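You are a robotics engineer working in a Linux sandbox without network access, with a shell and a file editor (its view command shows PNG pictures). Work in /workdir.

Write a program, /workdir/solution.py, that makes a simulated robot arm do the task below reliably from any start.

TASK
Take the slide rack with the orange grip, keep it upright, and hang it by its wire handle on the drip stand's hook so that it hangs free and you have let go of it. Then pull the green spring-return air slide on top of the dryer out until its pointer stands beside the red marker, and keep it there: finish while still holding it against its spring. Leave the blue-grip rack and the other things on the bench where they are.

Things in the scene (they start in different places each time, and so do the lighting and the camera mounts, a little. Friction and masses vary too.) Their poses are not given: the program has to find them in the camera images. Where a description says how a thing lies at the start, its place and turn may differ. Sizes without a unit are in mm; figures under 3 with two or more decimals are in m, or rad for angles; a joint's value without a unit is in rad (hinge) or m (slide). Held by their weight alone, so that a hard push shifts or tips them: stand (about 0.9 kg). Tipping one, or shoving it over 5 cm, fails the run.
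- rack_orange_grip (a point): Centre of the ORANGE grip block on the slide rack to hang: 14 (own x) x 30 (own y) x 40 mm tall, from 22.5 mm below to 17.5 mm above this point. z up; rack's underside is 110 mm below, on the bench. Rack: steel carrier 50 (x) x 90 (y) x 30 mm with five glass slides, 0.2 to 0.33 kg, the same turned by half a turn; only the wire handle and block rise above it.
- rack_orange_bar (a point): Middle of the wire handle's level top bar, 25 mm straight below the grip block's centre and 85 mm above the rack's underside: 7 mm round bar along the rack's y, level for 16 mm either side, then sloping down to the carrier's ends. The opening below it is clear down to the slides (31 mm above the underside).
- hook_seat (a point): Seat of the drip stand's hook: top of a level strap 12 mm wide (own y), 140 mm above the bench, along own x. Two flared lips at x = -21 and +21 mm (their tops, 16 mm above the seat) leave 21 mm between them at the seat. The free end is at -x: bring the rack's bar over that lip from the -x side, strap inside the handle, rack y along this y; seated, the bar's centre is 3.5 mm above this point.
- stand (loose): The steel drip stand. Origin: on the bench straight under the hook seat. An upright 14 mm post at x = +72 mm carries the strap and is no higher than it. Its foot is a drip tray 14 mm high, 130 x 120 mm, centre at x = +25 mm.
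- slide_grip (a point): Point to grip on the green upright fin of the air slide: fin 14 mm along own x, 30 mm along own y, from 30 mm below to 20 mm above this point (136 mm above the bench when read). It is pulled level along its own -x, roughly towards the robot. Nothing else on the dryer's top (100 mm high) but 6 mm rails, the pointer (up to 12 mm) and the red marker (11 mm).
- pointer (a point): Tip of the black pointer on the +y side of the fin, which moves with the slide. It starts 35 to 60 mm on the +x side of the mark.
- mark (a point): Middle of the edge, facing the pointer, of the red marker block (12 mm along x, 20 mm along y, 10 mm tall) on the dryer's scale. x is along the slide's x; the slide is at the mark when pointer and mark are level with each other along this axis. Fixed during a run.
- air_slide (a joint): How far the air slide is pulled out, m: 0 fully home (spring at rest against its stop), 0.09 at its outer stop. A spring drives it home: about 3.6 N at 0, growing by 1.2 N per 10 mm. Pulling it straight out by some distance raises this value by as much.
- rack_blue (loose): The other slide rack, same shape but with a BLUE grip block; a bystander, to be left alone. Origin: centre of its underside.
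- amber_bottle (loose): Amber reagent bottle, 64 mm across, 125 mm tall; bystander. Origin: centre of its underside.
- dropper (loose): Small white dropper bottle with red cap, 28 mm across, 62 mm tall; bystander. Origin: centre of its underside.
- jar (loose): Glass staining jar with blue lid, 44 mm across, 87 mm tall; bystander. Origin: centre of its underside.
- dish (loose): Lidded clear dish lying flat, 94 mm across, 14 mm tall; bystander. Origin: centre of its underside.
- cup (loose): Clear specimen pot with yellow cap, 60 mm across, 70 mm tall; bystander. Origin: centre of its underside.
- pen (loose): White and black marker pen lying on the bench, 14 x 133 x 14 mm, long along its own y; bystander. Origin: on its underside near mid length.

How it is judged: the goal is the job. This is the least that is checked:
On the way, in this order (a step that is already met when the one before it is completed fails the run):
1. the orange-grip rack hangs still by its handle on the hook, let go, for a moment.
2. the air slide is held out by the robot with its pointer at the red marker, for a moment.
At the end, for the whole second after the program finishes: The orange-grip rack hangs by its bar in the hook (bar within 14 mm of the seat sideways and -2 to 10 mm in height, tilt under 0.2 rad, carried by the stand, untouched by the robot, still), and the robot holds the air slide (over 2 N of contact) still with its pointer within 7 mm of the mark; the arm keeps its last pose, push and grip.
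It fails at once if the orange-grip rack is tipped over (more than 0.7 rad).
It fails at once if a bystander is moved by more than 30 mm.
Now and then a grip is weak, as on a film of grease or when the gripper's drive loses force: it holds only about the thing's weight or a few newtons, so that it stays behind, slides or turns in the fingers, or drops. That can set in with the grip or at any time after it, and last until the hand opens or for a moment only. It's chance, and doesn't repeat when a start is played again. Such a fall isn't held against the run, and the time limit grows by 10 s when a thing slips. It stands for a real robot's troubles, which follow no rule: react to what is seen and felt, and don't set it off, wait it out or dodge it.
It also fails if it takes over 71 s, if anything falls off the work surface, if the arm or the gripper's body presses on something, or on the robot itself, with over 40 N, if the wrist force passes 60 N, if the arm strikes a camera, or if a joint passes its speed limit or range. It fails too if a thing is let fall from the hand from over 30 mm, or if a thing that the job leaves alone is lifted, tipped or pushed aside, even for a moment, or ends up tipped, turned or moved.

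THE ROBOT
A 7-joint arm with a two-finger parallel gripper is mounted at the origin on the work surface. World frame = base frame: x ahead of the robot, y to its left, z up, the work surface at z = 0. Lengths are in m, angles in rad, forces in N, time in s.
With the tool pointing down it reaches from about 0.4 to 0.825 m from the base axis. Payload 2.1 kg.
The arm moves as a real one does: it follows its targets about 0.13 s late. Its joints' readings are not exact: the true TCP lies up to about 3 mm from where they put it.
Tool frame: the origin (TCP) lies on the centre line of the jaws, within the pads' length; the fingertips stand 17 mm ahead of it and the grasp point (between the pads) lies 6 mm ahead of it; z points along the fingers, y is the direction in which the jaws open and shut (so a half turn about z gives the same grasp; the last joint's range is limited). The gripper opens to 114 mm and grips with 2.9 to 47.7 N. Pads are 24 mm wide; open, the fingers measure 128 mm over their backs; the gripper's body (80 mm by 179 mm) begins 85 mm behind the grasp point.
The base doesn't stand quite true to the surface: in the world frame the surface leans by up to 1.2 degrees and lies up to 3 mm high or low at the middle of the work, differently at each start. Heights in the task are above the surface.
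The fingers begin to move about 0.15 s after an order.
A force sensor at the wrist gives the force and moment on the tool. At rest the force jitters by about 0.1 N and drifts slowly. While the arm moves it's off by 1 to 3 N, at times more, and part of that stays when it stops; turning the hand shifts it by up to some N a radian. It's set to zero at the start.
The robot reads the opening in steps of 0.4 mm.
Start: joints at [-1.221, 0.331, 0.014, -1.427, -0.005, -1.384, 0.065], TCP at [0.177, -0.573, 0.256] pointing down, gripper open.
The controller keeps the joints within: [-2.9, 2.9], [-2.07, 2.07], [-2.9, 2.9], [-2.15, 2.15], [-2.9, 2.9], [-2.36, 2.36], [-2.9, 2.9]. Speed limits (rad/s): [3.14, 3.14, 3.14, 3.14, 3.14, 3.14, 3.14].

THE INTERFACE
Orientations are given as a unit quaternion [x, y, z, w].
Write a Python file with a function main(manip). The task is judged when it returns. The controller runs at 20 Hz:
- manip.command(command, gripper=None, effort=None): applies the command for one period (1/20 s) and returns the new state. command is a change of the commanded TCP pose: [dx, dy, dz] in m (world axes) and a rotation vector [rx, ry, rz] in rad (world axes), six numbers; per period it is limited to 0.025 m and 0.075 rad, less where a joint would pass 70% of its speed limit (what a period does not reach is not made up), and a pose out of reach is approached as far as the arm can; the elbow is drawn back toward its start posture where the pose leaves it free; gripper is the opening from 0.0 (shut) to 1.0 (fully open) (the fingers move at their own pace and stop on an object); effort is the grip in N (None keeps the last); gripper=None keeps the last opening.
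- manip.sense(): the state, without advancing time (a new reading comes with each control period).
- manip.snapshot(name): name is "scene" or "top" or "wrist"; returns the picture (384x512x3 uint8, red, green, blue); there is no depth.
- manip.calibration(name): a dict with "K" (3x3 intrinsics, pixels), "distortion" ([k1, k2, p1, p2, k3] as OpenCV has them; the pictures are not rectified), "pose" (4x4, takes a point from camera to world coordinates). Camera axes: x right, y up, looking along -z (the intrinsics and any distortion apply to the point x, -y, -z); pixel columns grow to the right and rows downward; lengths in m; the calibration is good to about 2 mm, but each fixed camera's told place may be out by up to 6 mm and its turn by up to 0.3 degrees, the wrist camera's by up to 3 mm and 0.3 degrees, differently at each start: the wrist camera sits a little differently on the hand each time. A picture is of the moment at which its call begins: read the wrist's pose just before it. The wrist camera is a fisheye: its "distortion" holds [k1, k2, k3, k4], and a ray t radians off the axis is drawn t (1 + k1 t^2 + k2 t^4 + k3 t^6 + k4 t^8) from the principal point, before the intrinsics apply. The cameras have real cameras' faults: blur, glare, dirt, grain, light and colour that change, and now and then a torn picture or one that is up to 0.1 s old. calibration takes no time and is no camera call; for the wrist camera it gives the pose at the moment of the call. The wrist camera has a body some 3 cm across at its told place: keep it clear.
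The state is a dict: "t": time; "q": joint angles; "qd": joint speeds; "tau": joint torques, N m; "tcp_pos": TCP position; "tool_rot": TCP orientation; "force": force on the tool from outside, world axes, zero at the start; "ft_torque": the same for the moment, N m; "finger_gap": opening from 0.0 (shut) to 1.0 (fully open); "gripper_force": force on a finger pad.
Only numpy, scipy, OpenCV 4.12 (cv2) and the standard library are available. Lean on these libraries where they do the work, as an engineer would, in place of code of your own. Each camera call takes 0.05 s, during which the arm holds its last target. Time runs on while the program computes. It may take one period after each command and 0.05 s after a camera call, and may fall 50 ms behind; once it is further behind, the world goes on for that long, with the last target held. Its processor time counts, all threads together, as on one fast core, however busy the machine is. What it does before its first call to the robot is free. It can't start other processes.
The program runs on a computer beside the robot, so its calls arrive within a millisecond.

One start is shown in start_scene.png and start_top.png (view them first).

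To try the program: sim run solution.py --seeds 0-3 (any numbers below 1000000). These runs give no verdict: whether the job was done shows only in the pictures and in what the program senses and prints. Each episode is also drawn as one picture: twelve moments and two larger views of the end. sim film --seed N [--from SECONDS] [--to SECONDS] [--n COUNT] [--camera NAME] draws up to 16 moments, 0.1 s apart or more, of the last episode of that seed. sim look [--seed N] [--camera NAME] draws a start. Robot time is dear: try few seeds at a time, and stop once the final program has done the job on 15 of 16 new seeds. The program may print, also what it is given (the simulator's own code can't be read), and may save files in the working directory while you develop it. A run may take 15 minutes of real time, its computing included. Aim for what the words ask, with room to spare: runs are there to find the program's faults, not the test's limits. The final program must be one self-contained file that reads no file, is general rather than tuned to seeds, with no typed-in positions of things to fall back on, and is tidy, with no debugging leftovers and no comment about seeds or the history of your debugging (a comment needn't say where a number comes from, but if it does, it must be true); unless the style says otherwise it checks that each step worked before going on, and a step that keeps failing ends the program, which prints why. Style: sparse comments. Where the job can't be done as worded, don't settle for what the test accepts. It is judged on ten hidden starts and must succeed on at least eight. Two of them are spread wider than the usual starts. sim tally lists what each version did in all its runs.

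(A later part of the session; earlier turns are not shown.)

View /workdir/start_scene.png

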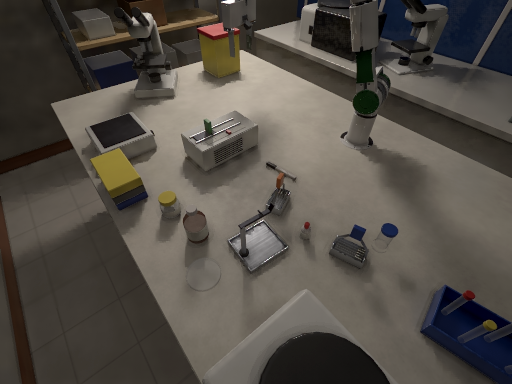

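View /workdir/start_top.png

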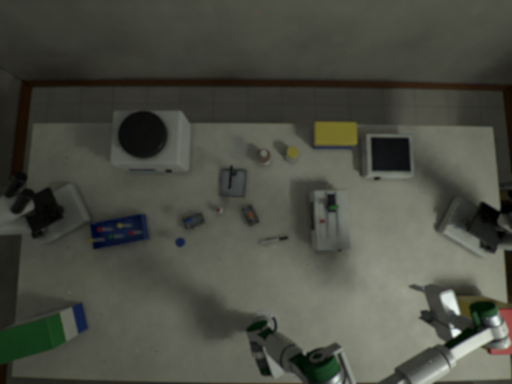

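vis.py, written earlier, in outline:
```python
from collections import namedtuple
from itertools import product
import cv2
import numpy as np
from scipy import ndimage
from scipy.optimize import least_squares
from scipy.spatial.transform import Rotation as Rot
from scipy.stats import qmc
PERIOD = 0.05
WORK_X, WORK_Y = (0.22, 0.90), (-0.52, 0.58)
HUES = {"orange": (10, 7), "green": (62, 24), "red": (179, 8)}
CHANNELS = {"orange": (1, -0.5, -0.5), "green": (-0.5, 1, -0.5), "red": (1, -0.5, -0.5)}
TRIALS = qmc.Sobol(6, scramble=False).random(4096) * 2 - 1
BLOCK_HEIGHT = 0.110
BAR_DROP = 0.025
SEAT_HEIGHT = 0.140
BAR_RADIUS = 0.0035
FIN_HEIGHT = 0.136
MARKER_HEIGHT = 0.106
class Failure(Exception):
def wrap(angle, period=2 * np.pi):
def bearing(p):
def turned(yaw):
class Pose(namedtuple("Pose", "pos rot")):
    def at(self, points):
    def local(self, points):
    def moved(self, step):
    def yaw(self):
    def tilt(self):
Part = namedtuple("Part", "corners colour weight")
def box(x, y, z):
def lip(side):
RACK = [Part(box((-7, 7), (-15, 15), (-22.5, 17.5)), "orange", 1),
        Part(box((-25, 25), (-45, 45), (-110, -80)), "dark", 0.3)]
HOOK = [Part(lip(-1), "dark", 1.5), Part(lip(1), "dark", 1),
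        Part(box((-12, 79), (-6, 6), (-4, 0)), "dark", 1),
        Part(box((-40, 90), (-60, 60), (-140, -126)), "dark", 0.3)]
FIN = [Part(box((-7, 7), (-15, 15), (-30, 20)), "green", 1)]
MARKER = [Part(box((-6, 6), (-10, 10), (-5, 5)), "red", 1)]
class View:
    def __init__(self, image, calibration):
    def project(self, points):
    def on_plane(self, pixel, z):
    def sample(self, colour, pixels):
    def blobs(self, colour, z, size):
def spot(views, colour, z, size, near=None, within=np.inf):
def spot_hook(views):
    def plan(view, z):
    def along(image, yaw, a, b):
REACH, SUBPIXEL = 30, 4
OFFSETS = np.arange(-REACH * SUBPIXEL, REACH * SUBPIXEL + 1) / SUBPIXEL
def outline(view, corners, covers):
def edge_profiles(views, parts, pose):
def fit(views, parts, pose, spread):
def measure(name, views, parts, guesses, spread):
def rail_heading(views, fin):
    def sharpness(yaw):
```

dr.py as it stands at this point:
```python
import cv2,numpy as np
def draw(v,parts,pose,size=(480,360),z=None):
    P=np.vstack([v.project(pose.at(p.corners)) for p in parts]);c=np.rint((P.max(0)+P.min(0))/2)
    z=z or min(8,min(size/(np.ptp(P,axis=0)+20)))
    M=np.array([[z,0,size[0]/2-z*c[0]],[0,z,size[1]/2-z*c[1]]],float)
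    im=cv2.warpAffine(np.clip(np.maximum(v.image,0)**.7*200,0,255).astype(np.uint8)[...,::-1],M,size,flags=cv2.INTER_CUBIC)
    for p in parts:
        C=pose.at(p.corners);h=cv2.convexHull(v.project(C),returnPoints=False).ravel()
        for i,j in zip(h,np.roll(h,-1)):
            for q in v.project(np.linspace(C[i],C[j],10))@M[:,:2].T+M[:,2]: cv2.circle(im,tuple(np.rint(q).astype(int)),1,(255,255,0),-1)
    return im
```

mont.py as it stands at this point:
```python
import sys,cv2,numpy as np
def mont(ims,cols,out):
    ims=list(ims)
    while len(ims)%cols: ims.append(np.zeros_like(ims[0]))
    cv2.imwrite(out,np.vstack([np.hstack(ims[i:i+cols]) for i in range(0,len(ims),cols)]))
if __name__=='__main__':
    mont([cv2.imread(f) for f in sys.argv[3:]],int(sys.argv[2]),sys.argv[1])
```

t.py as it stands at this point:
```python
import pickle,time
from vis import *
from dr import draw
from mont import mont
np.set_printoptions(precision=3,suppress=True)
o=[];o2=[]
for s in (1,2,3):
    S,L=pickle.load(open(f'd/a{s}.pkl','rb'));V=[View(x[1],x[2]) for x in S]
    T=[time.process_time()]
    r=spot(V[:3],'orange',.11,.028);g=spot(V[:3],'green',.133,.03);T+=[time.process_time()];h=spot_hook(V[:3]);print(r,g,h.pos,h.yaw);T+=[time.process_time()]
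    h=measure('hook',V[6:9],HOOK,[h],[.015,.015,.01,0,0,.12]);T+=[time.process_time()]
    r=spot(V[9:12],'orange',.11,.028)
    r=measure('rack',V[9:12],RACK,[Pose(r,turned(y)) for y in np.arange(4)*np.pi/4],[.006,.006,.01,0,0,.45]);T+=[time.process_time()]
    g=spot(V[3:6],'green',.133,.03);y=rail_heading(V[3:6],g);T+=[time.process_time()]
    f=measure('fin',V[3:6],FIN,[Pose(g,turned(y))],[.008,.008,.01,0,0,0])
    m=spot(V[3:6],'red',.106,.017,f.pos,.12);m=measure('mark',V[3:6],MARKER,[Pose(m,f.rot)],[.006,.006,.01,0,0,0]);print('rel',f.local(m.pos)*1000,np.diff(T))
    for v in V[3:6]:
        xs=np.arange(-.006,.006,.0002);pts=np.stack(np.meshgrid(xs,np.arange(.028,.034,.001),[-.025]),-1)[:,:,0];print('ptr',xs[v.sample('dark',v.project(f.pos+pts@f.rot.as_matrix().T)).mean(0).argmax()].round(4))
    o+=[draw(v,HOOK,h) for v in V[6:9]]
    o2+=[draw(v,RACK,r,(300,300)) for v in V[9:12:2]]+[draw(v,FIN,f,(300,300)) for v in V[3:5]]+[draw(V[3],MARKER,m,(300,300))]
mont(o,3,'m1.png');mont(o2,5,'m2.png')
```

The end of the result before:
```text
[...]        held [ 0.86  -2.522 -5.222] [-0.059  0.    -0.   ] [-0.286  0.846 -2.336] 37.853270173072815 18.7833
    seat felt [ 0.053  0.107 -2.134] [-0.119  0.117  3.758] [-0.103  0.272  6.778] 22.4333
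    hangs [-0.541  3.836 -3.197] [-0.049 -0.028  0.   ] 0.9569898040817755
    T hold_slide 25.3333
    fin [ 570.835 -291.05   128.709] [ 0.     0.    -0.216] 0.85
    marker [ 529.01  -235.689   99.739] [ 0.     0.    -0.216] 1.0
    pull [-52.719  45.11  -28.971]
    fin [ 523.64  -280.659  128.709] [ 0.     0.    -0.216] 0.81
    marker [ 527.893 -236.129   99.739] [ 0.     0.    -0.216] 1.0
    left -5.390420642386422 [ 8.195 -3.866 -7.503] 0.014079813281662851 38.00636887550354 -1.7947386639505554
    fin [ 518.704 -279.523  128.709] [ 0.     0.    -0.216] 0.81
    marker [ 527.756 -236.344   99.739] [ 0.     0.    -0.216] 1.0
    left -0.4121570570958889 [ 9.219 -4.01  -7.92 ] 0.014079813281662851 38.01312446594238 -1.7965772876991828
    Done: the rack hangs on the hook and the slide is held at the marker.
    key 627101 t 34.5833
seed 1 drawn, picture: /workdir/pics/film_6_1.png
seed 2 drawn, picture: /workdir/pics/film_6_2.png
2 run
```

```bash
cd /workdir; cat > show.py <<'E'
import sys,pickle,vis
from vis import *
from dr import draw
from mont import mont
o=[]
for k in sys.argv[2:]:
    S,L,F=pickle.load(open(f'd/{k}.pkl','rb'))
    for ids,name,p,q in eval('F['+sys.argv[1]+']'):
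        for i in ids: o.append(draw(View(S[i][1],S[i][2]),getattr(vis,name),Pose(p,Rot.from_quat(q)),(260,300)))
mont(o,6,'m1.png')
E
python3 show.py 6: 538663; sim film --seed 1 --from 22 --to 28 --n 12
```

View /workdir/pics/film_6_1.png

View /workdir/m1.png

```text
picture: /workdir/pics/part_0_1.png
```

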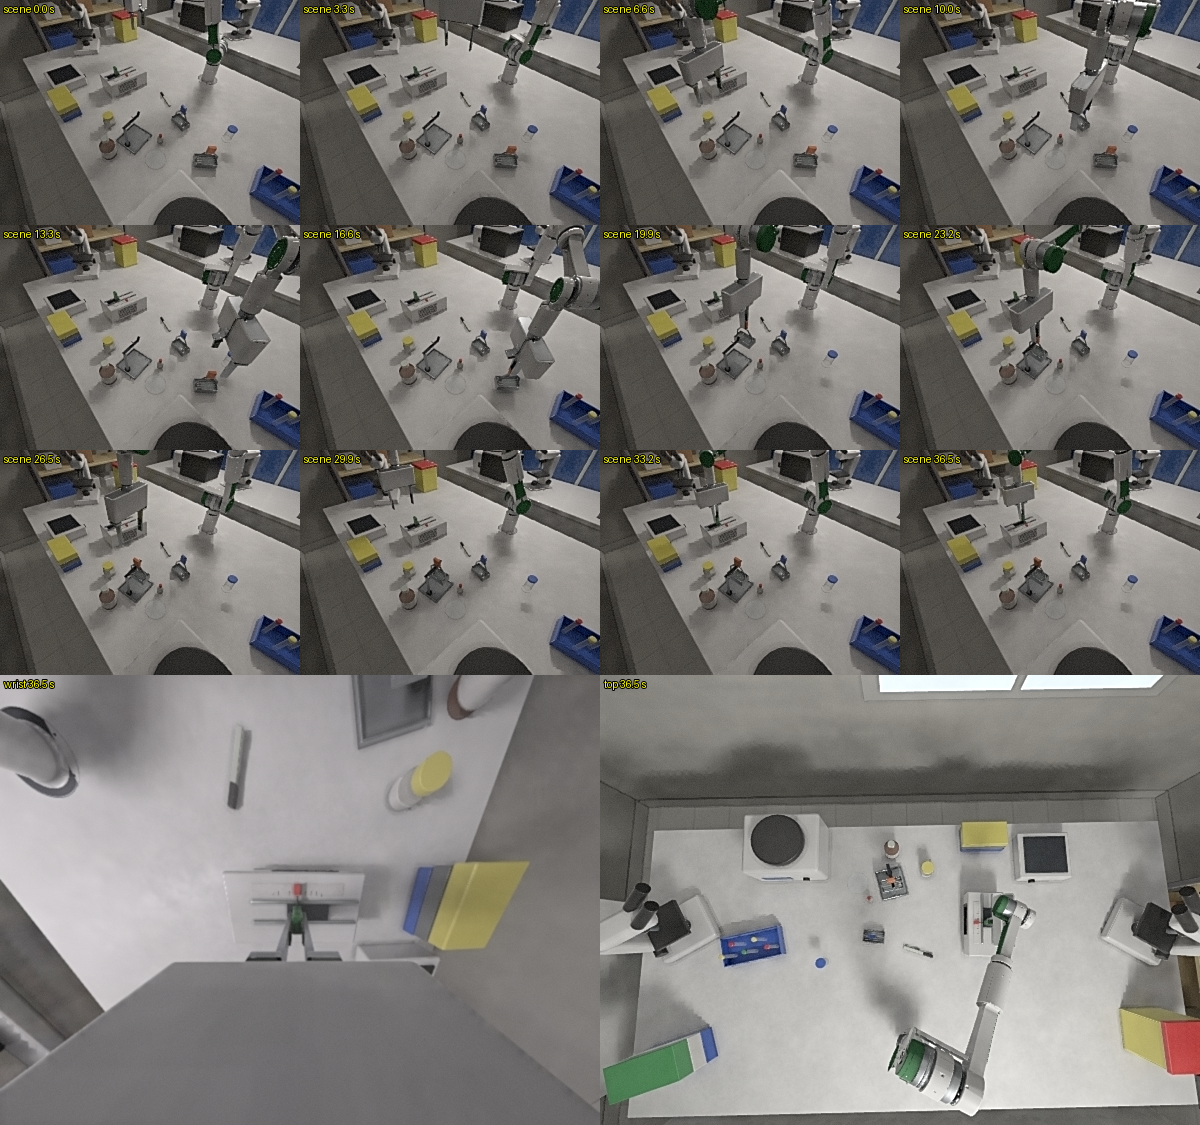

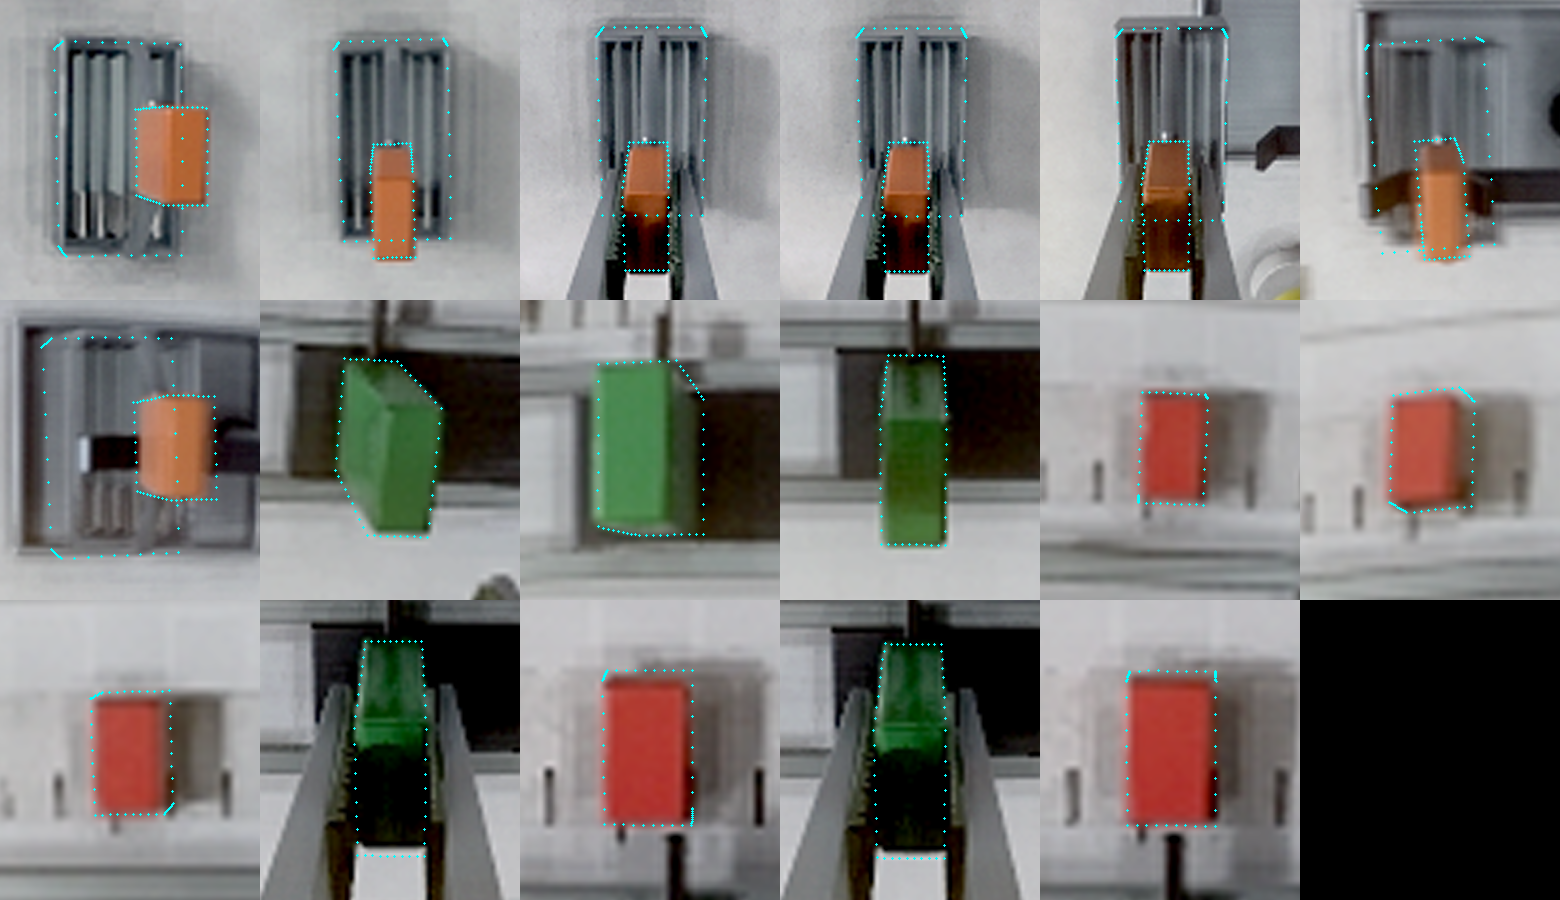

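```bash
cd /workdir; sim film --seed 1 --from 22.9 --to 24.4 --n 16 --camera wrist; cat > lg.py <<'E'
import pickle,sys,numpy as np
np.set_printoptions(precision=2,suppress=True,linewidth=170)
S,L,F=pickle.load(open(f'd/{sys.argv[1]}.pkl','rb'))
for s,p in L[::int(sys.argv[4]) if len(sys.argv)>4 else 1]:
    if float(sys.argv[2])<=s['t']<=float(sys.argv[3]): print('%.2f'%s['t'],s['tcp_pos']*1000,(s['tcp_pos']-p)*1000-[0,0,6],s['force'],s['ft_torque']*10,'%.1f %.1f'%(s['finger_gap']*114,s['gripper_force']))
E
python3 lg.py 538663 22.3 24; python3 lg.py 538663 14.3 16.3;  python3 lg.py 627101 31 35 3
```

```text
picture: /workdir/pics/part_1_1.png
22.30 [672.93  74.98 175.98] [0.5  0.56 1.7 ] [-0.85  2.09 -1.65] [0.42 0.02 0.24] 14.1 38.0
22.35 [672.94  75.04 175.59] [0.51 0.61 1.81] [-1.24  1.88 -1.52] [0.36 0.04 0.28] 14.1 38.0
22.40 [672.94  75.04 175.22] [0.51 0.62 1.94] [-1.24  2.37 -1.76] [0.4  0.07 0.23] 14.1 38.0
22.45 [672.94  75.04 174.84] [0.52 0.62 2.05] [-1.03  2.03 -1.84] [0.4  0.06 0.28] 14.1 38.0
22.50 [672.94  75.03 174.46] [0.52 0.61 2.17] [-1.44  1.97 -1.6 ] [0.44 0.01 0.21] 14.1 38.0
22.55 [672.97  75.05 174.06] [0.54 0.63 2.27] [-1.16  2.11 -1.74] [0.42 0.15 0.32] 14.1 38.0
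22.60 [673.    75.01 173.48] [0.57 0.59 2.19] [-1.07  2.61 -1.39] [ 0.48 -0.03  0.34] 14.1 38.0
22.65 [672.95  75.01 172.81] [0.53 0.59 2.02] [-1.49  1.79 -1.45] [0.35 0.07 0.24] 14.1 38.0
22.70 [672.93  74.99 172.13] [0.5  0.57 1.85] [-1.25  1.66 -1.74] [0.38 0.01 0.29] 14.1 38.0
22.75 [672.92  75.04 171.49] [0.49 0.62 1.7 ] [-0.76  1.97 -1.92] [0.4  0.06 0.21] 14.1 38.0
22.80 [672.91  75.04 170.86] [0.48 0.62 1.57] [-1.22  2.37 -1.72] [0.38 0.05 0.21] 14.1 38.0
22.85 [672.91  75.03 170.27] [0.48 0.61 1.48] [-0.73  2.24 -1.73] [0.4  0.05 0.22] 14.1 38.0
22.90 [673.    75.02 170.15] [0.57 0.6  1.86] [-1.13  2.31  0.27] [0.46 0.79 0.24] 14.1 38.0
22.95 [673.16  74.97 170.11] [0.73 0.55 2.32] [-1.44  2.58  1.98] [0.52 1.44 0.25] 14.1 38.0
23.00 [673.32  74.95 170.04] [0.89 0.53 2.25] [-1.99  2.44  3.39] [0.54 2.1  0.25] 14.1 38.0
23.05 [673.44  74.93 169.99] [1.02 0.51 2.2 ] [-2.3   2.66  4.19] [0.52 2.6  0.26] 14.1 38.0
23.10 [673.5   74.89 169.97] [1.07 0.46 2.18] [-2.66  2.64  5.29] [0.63 3.09 0.3 ] 14.1 38.0
23.15 [673.51  74.92 169.94] [1.08 0.49 2.15] [-2.89  2.49  6.34] [0.57 3.54 0.23] 14.1 38.0
23.20 [673.51  74.91 169.91] [1.08 0.49 2.13] [-2.63  2.69  6.67] [0.64 3.8  0.22] 14.1 38.0
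23.25 [673.55  74.92 169.93] [1.12 0.49 2.14] [-2.81  2.44  6.91] [0.66 3.88 0.23] 14.1 38.0
23.30 [673.57  74.92 169.88] [1.15 0.49 2.1 ] [-2.79  2.68  7.11] [0.63 4.05 0.27] 14.1 38.0
23.35 [674.26  75.08 168.8 ] [1.83 0.65 1.01] [-1.67  2.01  4.37] [0.46 0.87 0.29] 16.7 2.1
23.40 [671.86  74.46 168.48] [-0.56  0.04  0.69] [-6.05  1.25  4.97] [-0.54  8.75  0.19] 22.1 2.9
23.45 [672.38  74.28 168.36] [-0.05 -0.15  0.57] [-3.91  2.17  5.45] [-0.1   4.6   0.24] 24.4 7.4
23.50 [673.07  74.32 168.4 ] [ 0.64 -0.1   0.61] [-2.96  1.96  4.74] [-0.12  2.48  0.28] 25.1 17.9
23.55 [673.08  74.37 168.37] [ 0.66 -0.06  0.58] [-2.91  1.95  5.13] [-0.26  2.7   0.27] 25.5 20.5
23.60 [673.08  74.35 168.35] [ 0.66 -0.08  0.56] [-3.1   1.83  5.32] [-0.26  3.01  0.21] 25.5 21.2
23.65 [673.12  74.37 168.38] [ 0.69 -0.06  0.35] [-3.46  1.86  5.54] [-0.26  3.34  0.23] 25.5 21.5
23.70 [673.09  74.37 168.37] [ 0.66 -0.05 -1.12] [-3.39  2.03  5.65] [-0.16  3.58  0.13] 25.5 21.6
23.75 [673.1   74.33 168.38] [ 0.68 -0.1  -4.5 ] [-3.2   1.94  5.75] [-0.27  3.15  0.11] 25.5 21.6
23.80 [673.07  74.36 168.38] [  0.65  -0.07 -10.  ] [-1.31  1.8   3.79] [-0.05 -0.92  0.07] 25.5 21.1
23.85 [673.1   74.37 168.59] [  0.68  -0.05 -17.23] [-1.15  1.08 -3.28] [-1.24 -1.07  0.03] 25.5 18.7
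23.90 [672.5   74.53 169.32] [  0.07   0.1  -25.4 ] [  1.67   2.89 -12.32] [ 2.37 -6.55  0.12] 25.5 14.8
23.95 [669.72  73.78 173.54] [ -2.71  -0.65 -30.85] [-1.19  3.61 -3.19] [0.5  0.03 0.27] 25.9 0.0
24.00 [668.77  73.28 185.32] [ -3.66  -1.14 -28.74] [-0.94  4.53 -1.13] [0.06 1.47 0.26] 25.9 0.4
14.30 [531.62 368.22 129.88] [0.16 0.51 9.65] [-1.41  1.42 -0.07] [0.28 0.07 0.15] 44.9 0.0
14.35 [531.71 368.21 125.44] [0.19 0.49 7.72] [-1.74  1.36  0.27] [0.38 0.07 0.11] 44.9 0.0
14.40 [531.77 368.23 121.83] [0.21 0.5  5.79] [-1.59  1.78  0.48] [0.35 0.06 0.19] 44.9 0.0
14.45 [531.86 368.26 119.08] [0.27 0.52 4.  ] [-2.45  2.44 -0.58] [0.29 0.05 0.13] 44.9 0.0
14.50 [531.92 368.26 117.15] [0.33 0.52 2.44] [-2.02  2.37 -1.06] [0.32 0.07 0.11] 44.9 0.0
14.55 [531.98 368.32 115.96] [0.38 0.58 1.31] [-1.75  1.88 -0.26] [ 0.34 -0.02  0.09] 44.9 0.0
14.60 [532.08 368.34 115.35] [0.48 0.61 0.7 ] [-1.25  1.87 -0.29] [0.33 0.08 0.1 ] 44.9 0.0
14.65 [532.12 368.38 115.1 ] [0.53 0.64 0.45] [-1.45  1.49  0.11] [0.39 0.04 0.1 ] 44.9 0.0
14.70 [532.11 368.34 114.98] [0.52 0.6  0.32] [-1.22  1.69  0.04] [0.34 0.07 0.1 ] 44.9 0.0
14.75 [532.04 368.3  114.85] [0.45 0.56 0.2 ] [-1.3   1.5  -0.05] [0.36 0.03 0.05] 44.9 0.0
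14.80 [531.91 368.26 114.72] [0.32 0.53 0.06] [-1.43  1.61 -0.01] [0.32 0.1  0.15] 44.9 0.0
14.85 [531.82 368.17 114.62] [ 0.23  0.43 -0.04] [-1.56  1.75  0.36] [0.28 0.02 0.1 ] 44.9 0.0
14.90 [531.74 368.09 114.5 ] [ 0.15  0.35 -0.16] [-1.53  1.65  0.02] [0.33 0.04 0.12] 42.2 0.0
14.95 [531.61 368.   114.36] [ 0.02  0.26 -0.29] [-1.77  1.55 -0.04] [0.41 0.06 0.13] 36.5 0.0
15.00 [531.54 367.92 114.25] [-0.06  0.18 -0.41] [-1.41  1.36  0.24] [0.33 0.13 0.12] 30.4 0.0
15.05 [531.43 367.86 114.13] [-0.17  0.12 -0.52] [-1.72  1.7   0.04] [0.31 0.06 0.15] 23.6 0.0
15.10 [531.31 367.78 114.01] [-0.28  0.04 -0.64] [-1.68  1.07  0.18] [0.41 0.08 0.09] 17.1 0.1
15.15 [531.41 367.98 113.99] [-0.18  0.25 -0.67] [-1.84  1.14  0.74] [ 0.58 -0.07  0.18] 14.1 10.0
15.20 [531.39 368.   113.99] [-0.2   0.26 -0.67] [-1.47  1.65  0.96] [0.48 0.22 0.07] 14.1 38.0
15.25 [531.38 368.   114.01] [-0.22  0.27 -0.64] [-1.53  1.86  0.63] [0.42 0.25 0.08] 14.1 38.0
15.30 [531.38 368.01 113.98] [-0.21  0.27 -0.67] [-1.76  1.82  0.31] [0.4  0.26 0.12] 14.1 38.0
15.35 [531.42 368.01 114.01] [-0.18  0.27 -0.64] [-1.49  1.71  0.25] [0.41 0.27 0.08] 14.1 38.0
15.40 [531.42 368.   113.99] [-0.17  0.26 -0.67] [-1.45  1.75 -0.07] [0.36 0.19 0.14] 14.1 38.0
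15.45 [531.41 368.   113.98] [-0.18  0.26 -0.67] [-1.59  1.54 -0.31] [0.42 0.24 0.08] 14.1 38.0
15.50 [531.45 368.02 114.01] [-0.14  0.28 -0.64] [-1.55  1.61 -0.67] [0.45 0.14 0.11] 14.1 38.0
15.55 [531.44 368.03 114.  ] [-0.15  0.29 -0.65] [-1.69  1.59 -0.81] [0.37 0.26 0.12] 14.1 38.0
15.70 [531.55 368.01 114.01] [-0.04  0.27 -1.14] [-1.8   1.24 -1.81] [0.15 0.33 0.11] 14.1 38.0
15.75 [531.54 367.95 114.08] [-0.05  0.21 -3.51] [-1.75  1.87 -2.56] [ 0.37 -0.05  0.16] 14.1 38.0
15.80 [531.41 367.81 114.57] [-0.18  0.07 -7.09] [-1.64  1.49 -2.77] [0.25 0.16 0.12] 14.1 38.0
15.85 [531.34 367.76 115.65] [ -0.25   0.02 -10.07] [-1.91  1.49 -2.06] [0.29 0.08 0.13] 14.1 38.0
15.90 [531.22 367.7  117.66] [ -0.37  -0.04 -10.49] [-1.66  1.48 -3.55] [0.31 0.16 0.12] 14.1 38.0
15.95 [531.35 367.79 120.8 ] [-0.24  0.05 -7.85] [-1.47  0.93 -1.77] [0.13 0.31 0.13] 14.1 38.0
16.00 [531.93 368.11 123.81] [ 0.34  0.37 -4.84] [-1.09  0.6  -1.3 ] [0.39 0.   0.22] 14.1 38.0
16.05 [532.22 368.35 125.77] [ 0.63  0.61 -2.88] [-1.85  1.32 -2.1 ] [ 0.43 -0.06  0.15] 14.1 38.0
16.10 [532.15 368.33 126.77] [ 0.56  0.6  -1.88] [-1.89  1.06 -2.02] [0.42 0.06 0.09] 14.1 38.0
16.15 [531.93 368.21 127.23] [ 0.34  0.48 -1.42] [-1.65  1.35 -2.03] [0.17 0.27 0.19] 14.1 38.0
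16.20 [531.91 368.21 127.53] [ 0.32  0.47 -1.12] [-2.01  1.52 -2.07] [0.31 0.06 0.13] 14.1 38.0
31.13 [ 568.01 -290.33  135.2 ] [0.11 0.08 0.49] [-0.59  0.29 -0.1 ] [ 0.25 -0.19  0.03] 44.9 0.0
31.28 [ 568.07 -290.4   134.74] [0.16 0.   0.03] [-0.5   0.42 -0.19] [ 0.22 -0.15 -0.  ] 44.9 0.0
31.43 [ 568.   -290.31  134.36] [ 0.09  0.1  -0.35] [-0.39  0.46  0.2 ] [ 0.29 -0.14  0.12] 36.5 0.0
31.58 [ 567.91 -290.27  134.03] [ 0.    0.14 -0.68] [-0.56  0.37 -0.11] [ 0.26 -0.06  0.1 ] 17.1 0.0
31.73 [ 569.32 -290.69  134.01] [ 1.41 -0.29 -0.7 ] [-0.68  0.9   1.57] [ 0.57 -0.55  0.06] 14.1 38.0
31.88 [ 569.31 -290.71  133.97] [ 1.4  -0.3  -0.74] [-0.58  1.14  2.21] [ 0.77 -0.8   0.12] 14.1 38.0
32.03 [ 569.27 -290.7   133.99] [ 1.37 -0.29 -0.72] [0.38 0.55 0.52] [-0.48 -3.03  0.09] 14.1 38.0
32.18 [ 569.26 -290.7   134.03] [ 2.05 -0.44 -0.68] [ 1.97 -0.2  -1.31] [-2.09 -5.97  0.09] 14.1 38.0
32.33 [ 567.7  -290.34  134.05] [ 4.32 -0.93 -0.66] [ 3.85 -0.69 -2.3 ] [-3.86 -8.86  0.1 ] 14.1 38.0
32.48 [ 562.45 -289.11  134.06] [ 6.73 -1.38 -0.65] [ 3.79 -2.7  -4.1 ] [ -6.08 -11.14   0.04] 14.1 38.0
32.63 [ 554.84 -287.44  134.1 ] [ 9.39 -1.97 -0.61] [ 4.73 -3.26 -5.13] [ -6.52 -12.2    0.05] 14.1 38.0
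32.78 [ 545.18 -285.24  134.09] [10.43 -2.1  -0.61] [ 6.82 -3.91 -5.81] [ -7.54 -13.51   0.06] 14.1 38.0
32.93 [ 535.56 -283.1   134.11] [ 9.53 -1.88 -0.6 ] [ 6.24 -4.67 -7.15] [ -8.21 -14.62   0.05] 14.1 38.0
33.08 [ 528.16 -281.4   134.12] [ 7.27 -1.31 -0.58] [ 6.94 -4.49 -7.73] [ -8.63 -15.4    0.12] 14.1 38.0
33.23 [ 524.11 -280.5   134.14] [ 4.74 -0.74 -0.57] [ 8.02 -4.97 -7.85] [ -8.94 -15.7    0.06] 14.1 38.0
33.38 [ 522.94 -280.27  134.14] [ 3.6  -0.52 -0.57] [ 8.02 -4.63 -7.71] [ -9.13 -15.79   0.05] 14.1 38.0
33.53 [ 522.71 -280.2   134.12] [ 3.37 -0.45 -0.59] [ 8.12 -4.17 -7.45] [ -8.39 -16.02   0.11] 14.1 38.0
33.68 [ 522.59 -280.21  134.14] [ 3.25 -0.46 -0.57] [ 8.19 -3.87 -7.5 ] [ -7.58 -16.11   0.08] 14.1 38.0
33.98 [ 521.76 -280.02  134.14] [ 7.14 -1.3  -0.57] [ 9.2  -4.82 -7.6 ] [ -8.34 -16.27   0.09] 14.1 38.0
34.13 [ 518.45 -279.25  134.14] [ 4.37 -0.65 -0.57] [ 8.81 -4.78 -7.76] [ -9.5  -16.39   0.03] 14.1 38.0
34.28 [ 517.76 -279.12  134.16] [ 3.69 -0.52 -0.55] [ 9.05 -4.36 -7.77] [ -8.75 -16.55   0.11] 14.1 38.0
34.43 [ 517.61 -279.08  134.14] [ 3.54 -0.48 -0.57] [ 9.22 -4.01 -7.92] [ -8.31 -16.61   0.15] 14.1 38.0
```

View /workdir/pics/part_1_1.png

```bash
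cd /workdir; python3 lg.py 627101 22.0 23.4; cat > t.py <<'E'
import pickle
from vis import *
from mont import mont
o=[]
for k in (538663,627101):
  S,L,F=pickle.load(open(f'd/{k}.pkl','rb'))
  s=S[4];v=View(s[1],s[2]);st=s[3];T=Pose(st['tcp_pos'],Rot.from_quat(st['tool_rot']))
  for sd in (-1,1):
    c=v.project(T.at([0,sd*.057,0]));z=7;M=np.array([[z,0,300-z*c[0]],[0,z,250-z*c[1]]],float)
    im=cv2.warpAffine(np.clip(v.image**.6*220,0,255).astype(np.uint8)[...,::-1],M,(600,500),flags=cv2.INTER_CUBIC)
    for p in product((-.012,.012),(sd*.057,sd*.064),(.017,0)):
        cv2.circle(im,tuple(np.rint(v.project(T.at(p))@M[:,:2].T+M[:,2]).astype(int)),3,(255,255,0),-1)
    o.append(im)
mont(o,2,'m1.png')
E
python3 t.py
```

View /workdir/m1.png

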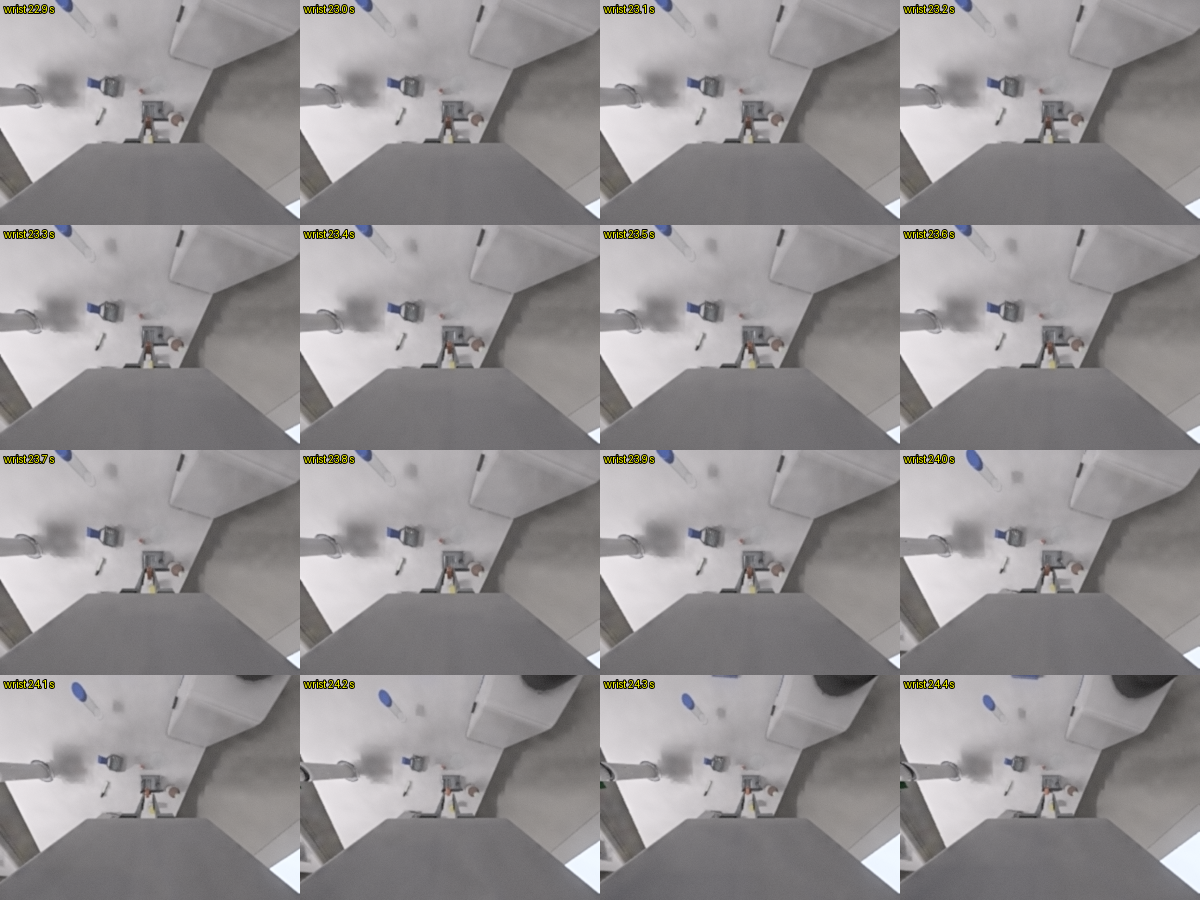

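```text
22.03 [460.94  23.41 172.96] [0.08 0.1  1.22] [-0.26  0.08 -2.16] [ 0.32 -0.11 -0.02] 14.1 37.9
22.08 [460.94  23.41 172.45] [0.08 0.1  1.21] [-0.12  0.19 -2.3 ] [ 0.37 -0.12  0.01] 14.1 37.9
22.13 [460.93  23.42 171.97] [0.08 0.11 1.23] [-0.51  0.3  -1.82] [ 0.33 -0.17  0.02] 14.1 37.9
22.18 [460.94  23.38 171.66] [0.08 0.08 1.42] [-0.74  0.85 -0.21] [0.56 0.08 0.07] 14.1 37.9
22.23 [460.93  23.41 171.6 ] [0.08 0.1  1.87] [-0.62  0.72  1.08] [0.74 0.1  0.11] 14.1 37.9
22.28 [460.94  23.39 171.53] [0.08 0.08 1.79] [-0.73  0.89  2.77] [0.87 0.08 0.1 ] 14.1 37.9
22.33 [460.95  23.41 171.51] [0.09 0.11 1.77] [-0.56  0.89  3.6 ] [0.88 0.1  0.1 ] 14.1 37.9
22.38 [460.95  23.42 171.5 ] [0.09 0.11 1.76] [-0.34  0.88  4.65] [1.05 0.18 0.06] 14.1 37.9
22.43 [460.94  23.41 171.47] [0.08 0.1  1.74] [-0.77  0.82  5.39] [1.08 0.33 0.01] 14.1 37.9
22.48 [460.95  23.4  171.43] [0.1  0.09 1.69] [-1.03  0.87  6.3 ] [1.15 1.14 0.02] 14.1 37.9
22.53 [460.93  23.42 171.4 ] [0.07 0.11 1.66] [-1.21  0.79  6.62] [1.19 1.38 0.03] 14.1 37.9
22.58 [460.96  23.42 171.42] [0.11 0.11 1.68] [-1.2   0.83  6.97] [1.15 1.6  0.01] 14.1 37.9
22.63 [461.52  23.48 170.31] [0.66 0.18 0.57] [-0.38  0.38  0.13] [ 0.43 -0.07  0.  ] 16.7 0.0
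22.68 [461.93  23.45 169.7 ] [ 1.07  0.14 -0.04] [0.56 0.67 0.22] [0.99 0.94 0.06] 22.1 0.8
22.73 [460.48  23.25 169.5 ] [-0.38 -0.06 -0.24] [0.02 0.13 0.23] [0.2  1.19 0.05] 24.7 0.9
22.78 [460.42  23.23 169.48] [-0.44 -0.08 -0.26] [-0.96  0.29  0.32] [ 0.22 -0.03 -0.01] 25.5 10.3
22.83 [460.4   23.25 169.46] [-0.45 -0.05 -0.28] [-0.87  0.49  0.26] [ 0.35  0.06 -0.03] 25.5 13.0
22.88 [460.4   23.27 169.45] [-0.45 -0.04 -0.29] [-0.62  0.4   0.52] [0.39 0.1  0.05] 25.5 13.7
22.93 [460.41  23.24 169.48] [-0.44 -0.06 -0.49] [-0.65  0.37  0.64] [ 0.39  0.07 -0.  ] 25.5 13.9
22.98 [460.42  23.27 169.48] [-0.44 -0.04 -1.92] [-0.67  0.59  0.72] [0.39 0.08 0.04] 25.5 14.0
23.03 [460.41  23.27 169.46] [-0.45 -0.04 -5.23] [-0.58  0.41  0.73] [ 0.48 -0.18  0.03] 25.5 14.0
23.08 [460.41  23.27 169.51] [ -0.45  -0.04 -10.54] [-0.54  0.35 -1.88] [-0.13 -0.1  -0.02] 25.5 13.4
23.13 [459.54  23.32 170.31] [ -1.32   0.01 -16.99] [ 1.    0.41 -3.86] [ 0.97 -5.05  0.06] 25.9 2.4
23.18 [456.81  22.79 175.89] [ -4.04  -0.51 -20.06] [ 0.57 -0.1  -0.03] [0.28 0.07 0.09] 25.9 0.0
23.23 [457.66  22.92 183.26] [ -3.19  -0.39 -22.11] [0.82 0.25 0.2 ] [ 0.32 -0.11  0.08] 25.9 0.0
23.28 [460.3   23.23 191.76] [ -0.55  -0.08 -23.03] [-1.25  0.72  0.04] [ 0.33 -0.33  0.06] 25.9 0.0
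23.33 [460.74  23.36 200.86] [ -0.11   0.05 -22.59] [0.17 0.99 0.21] [ 0.34 -0.04  0.08] 25.9 0.0
23.38 [460.93  23.35 209.83] [  0.07   0.05 -20.86] [0.05 1.85 0.45] [ 0.25 -0.05  0.14] 25.9 0.0
```

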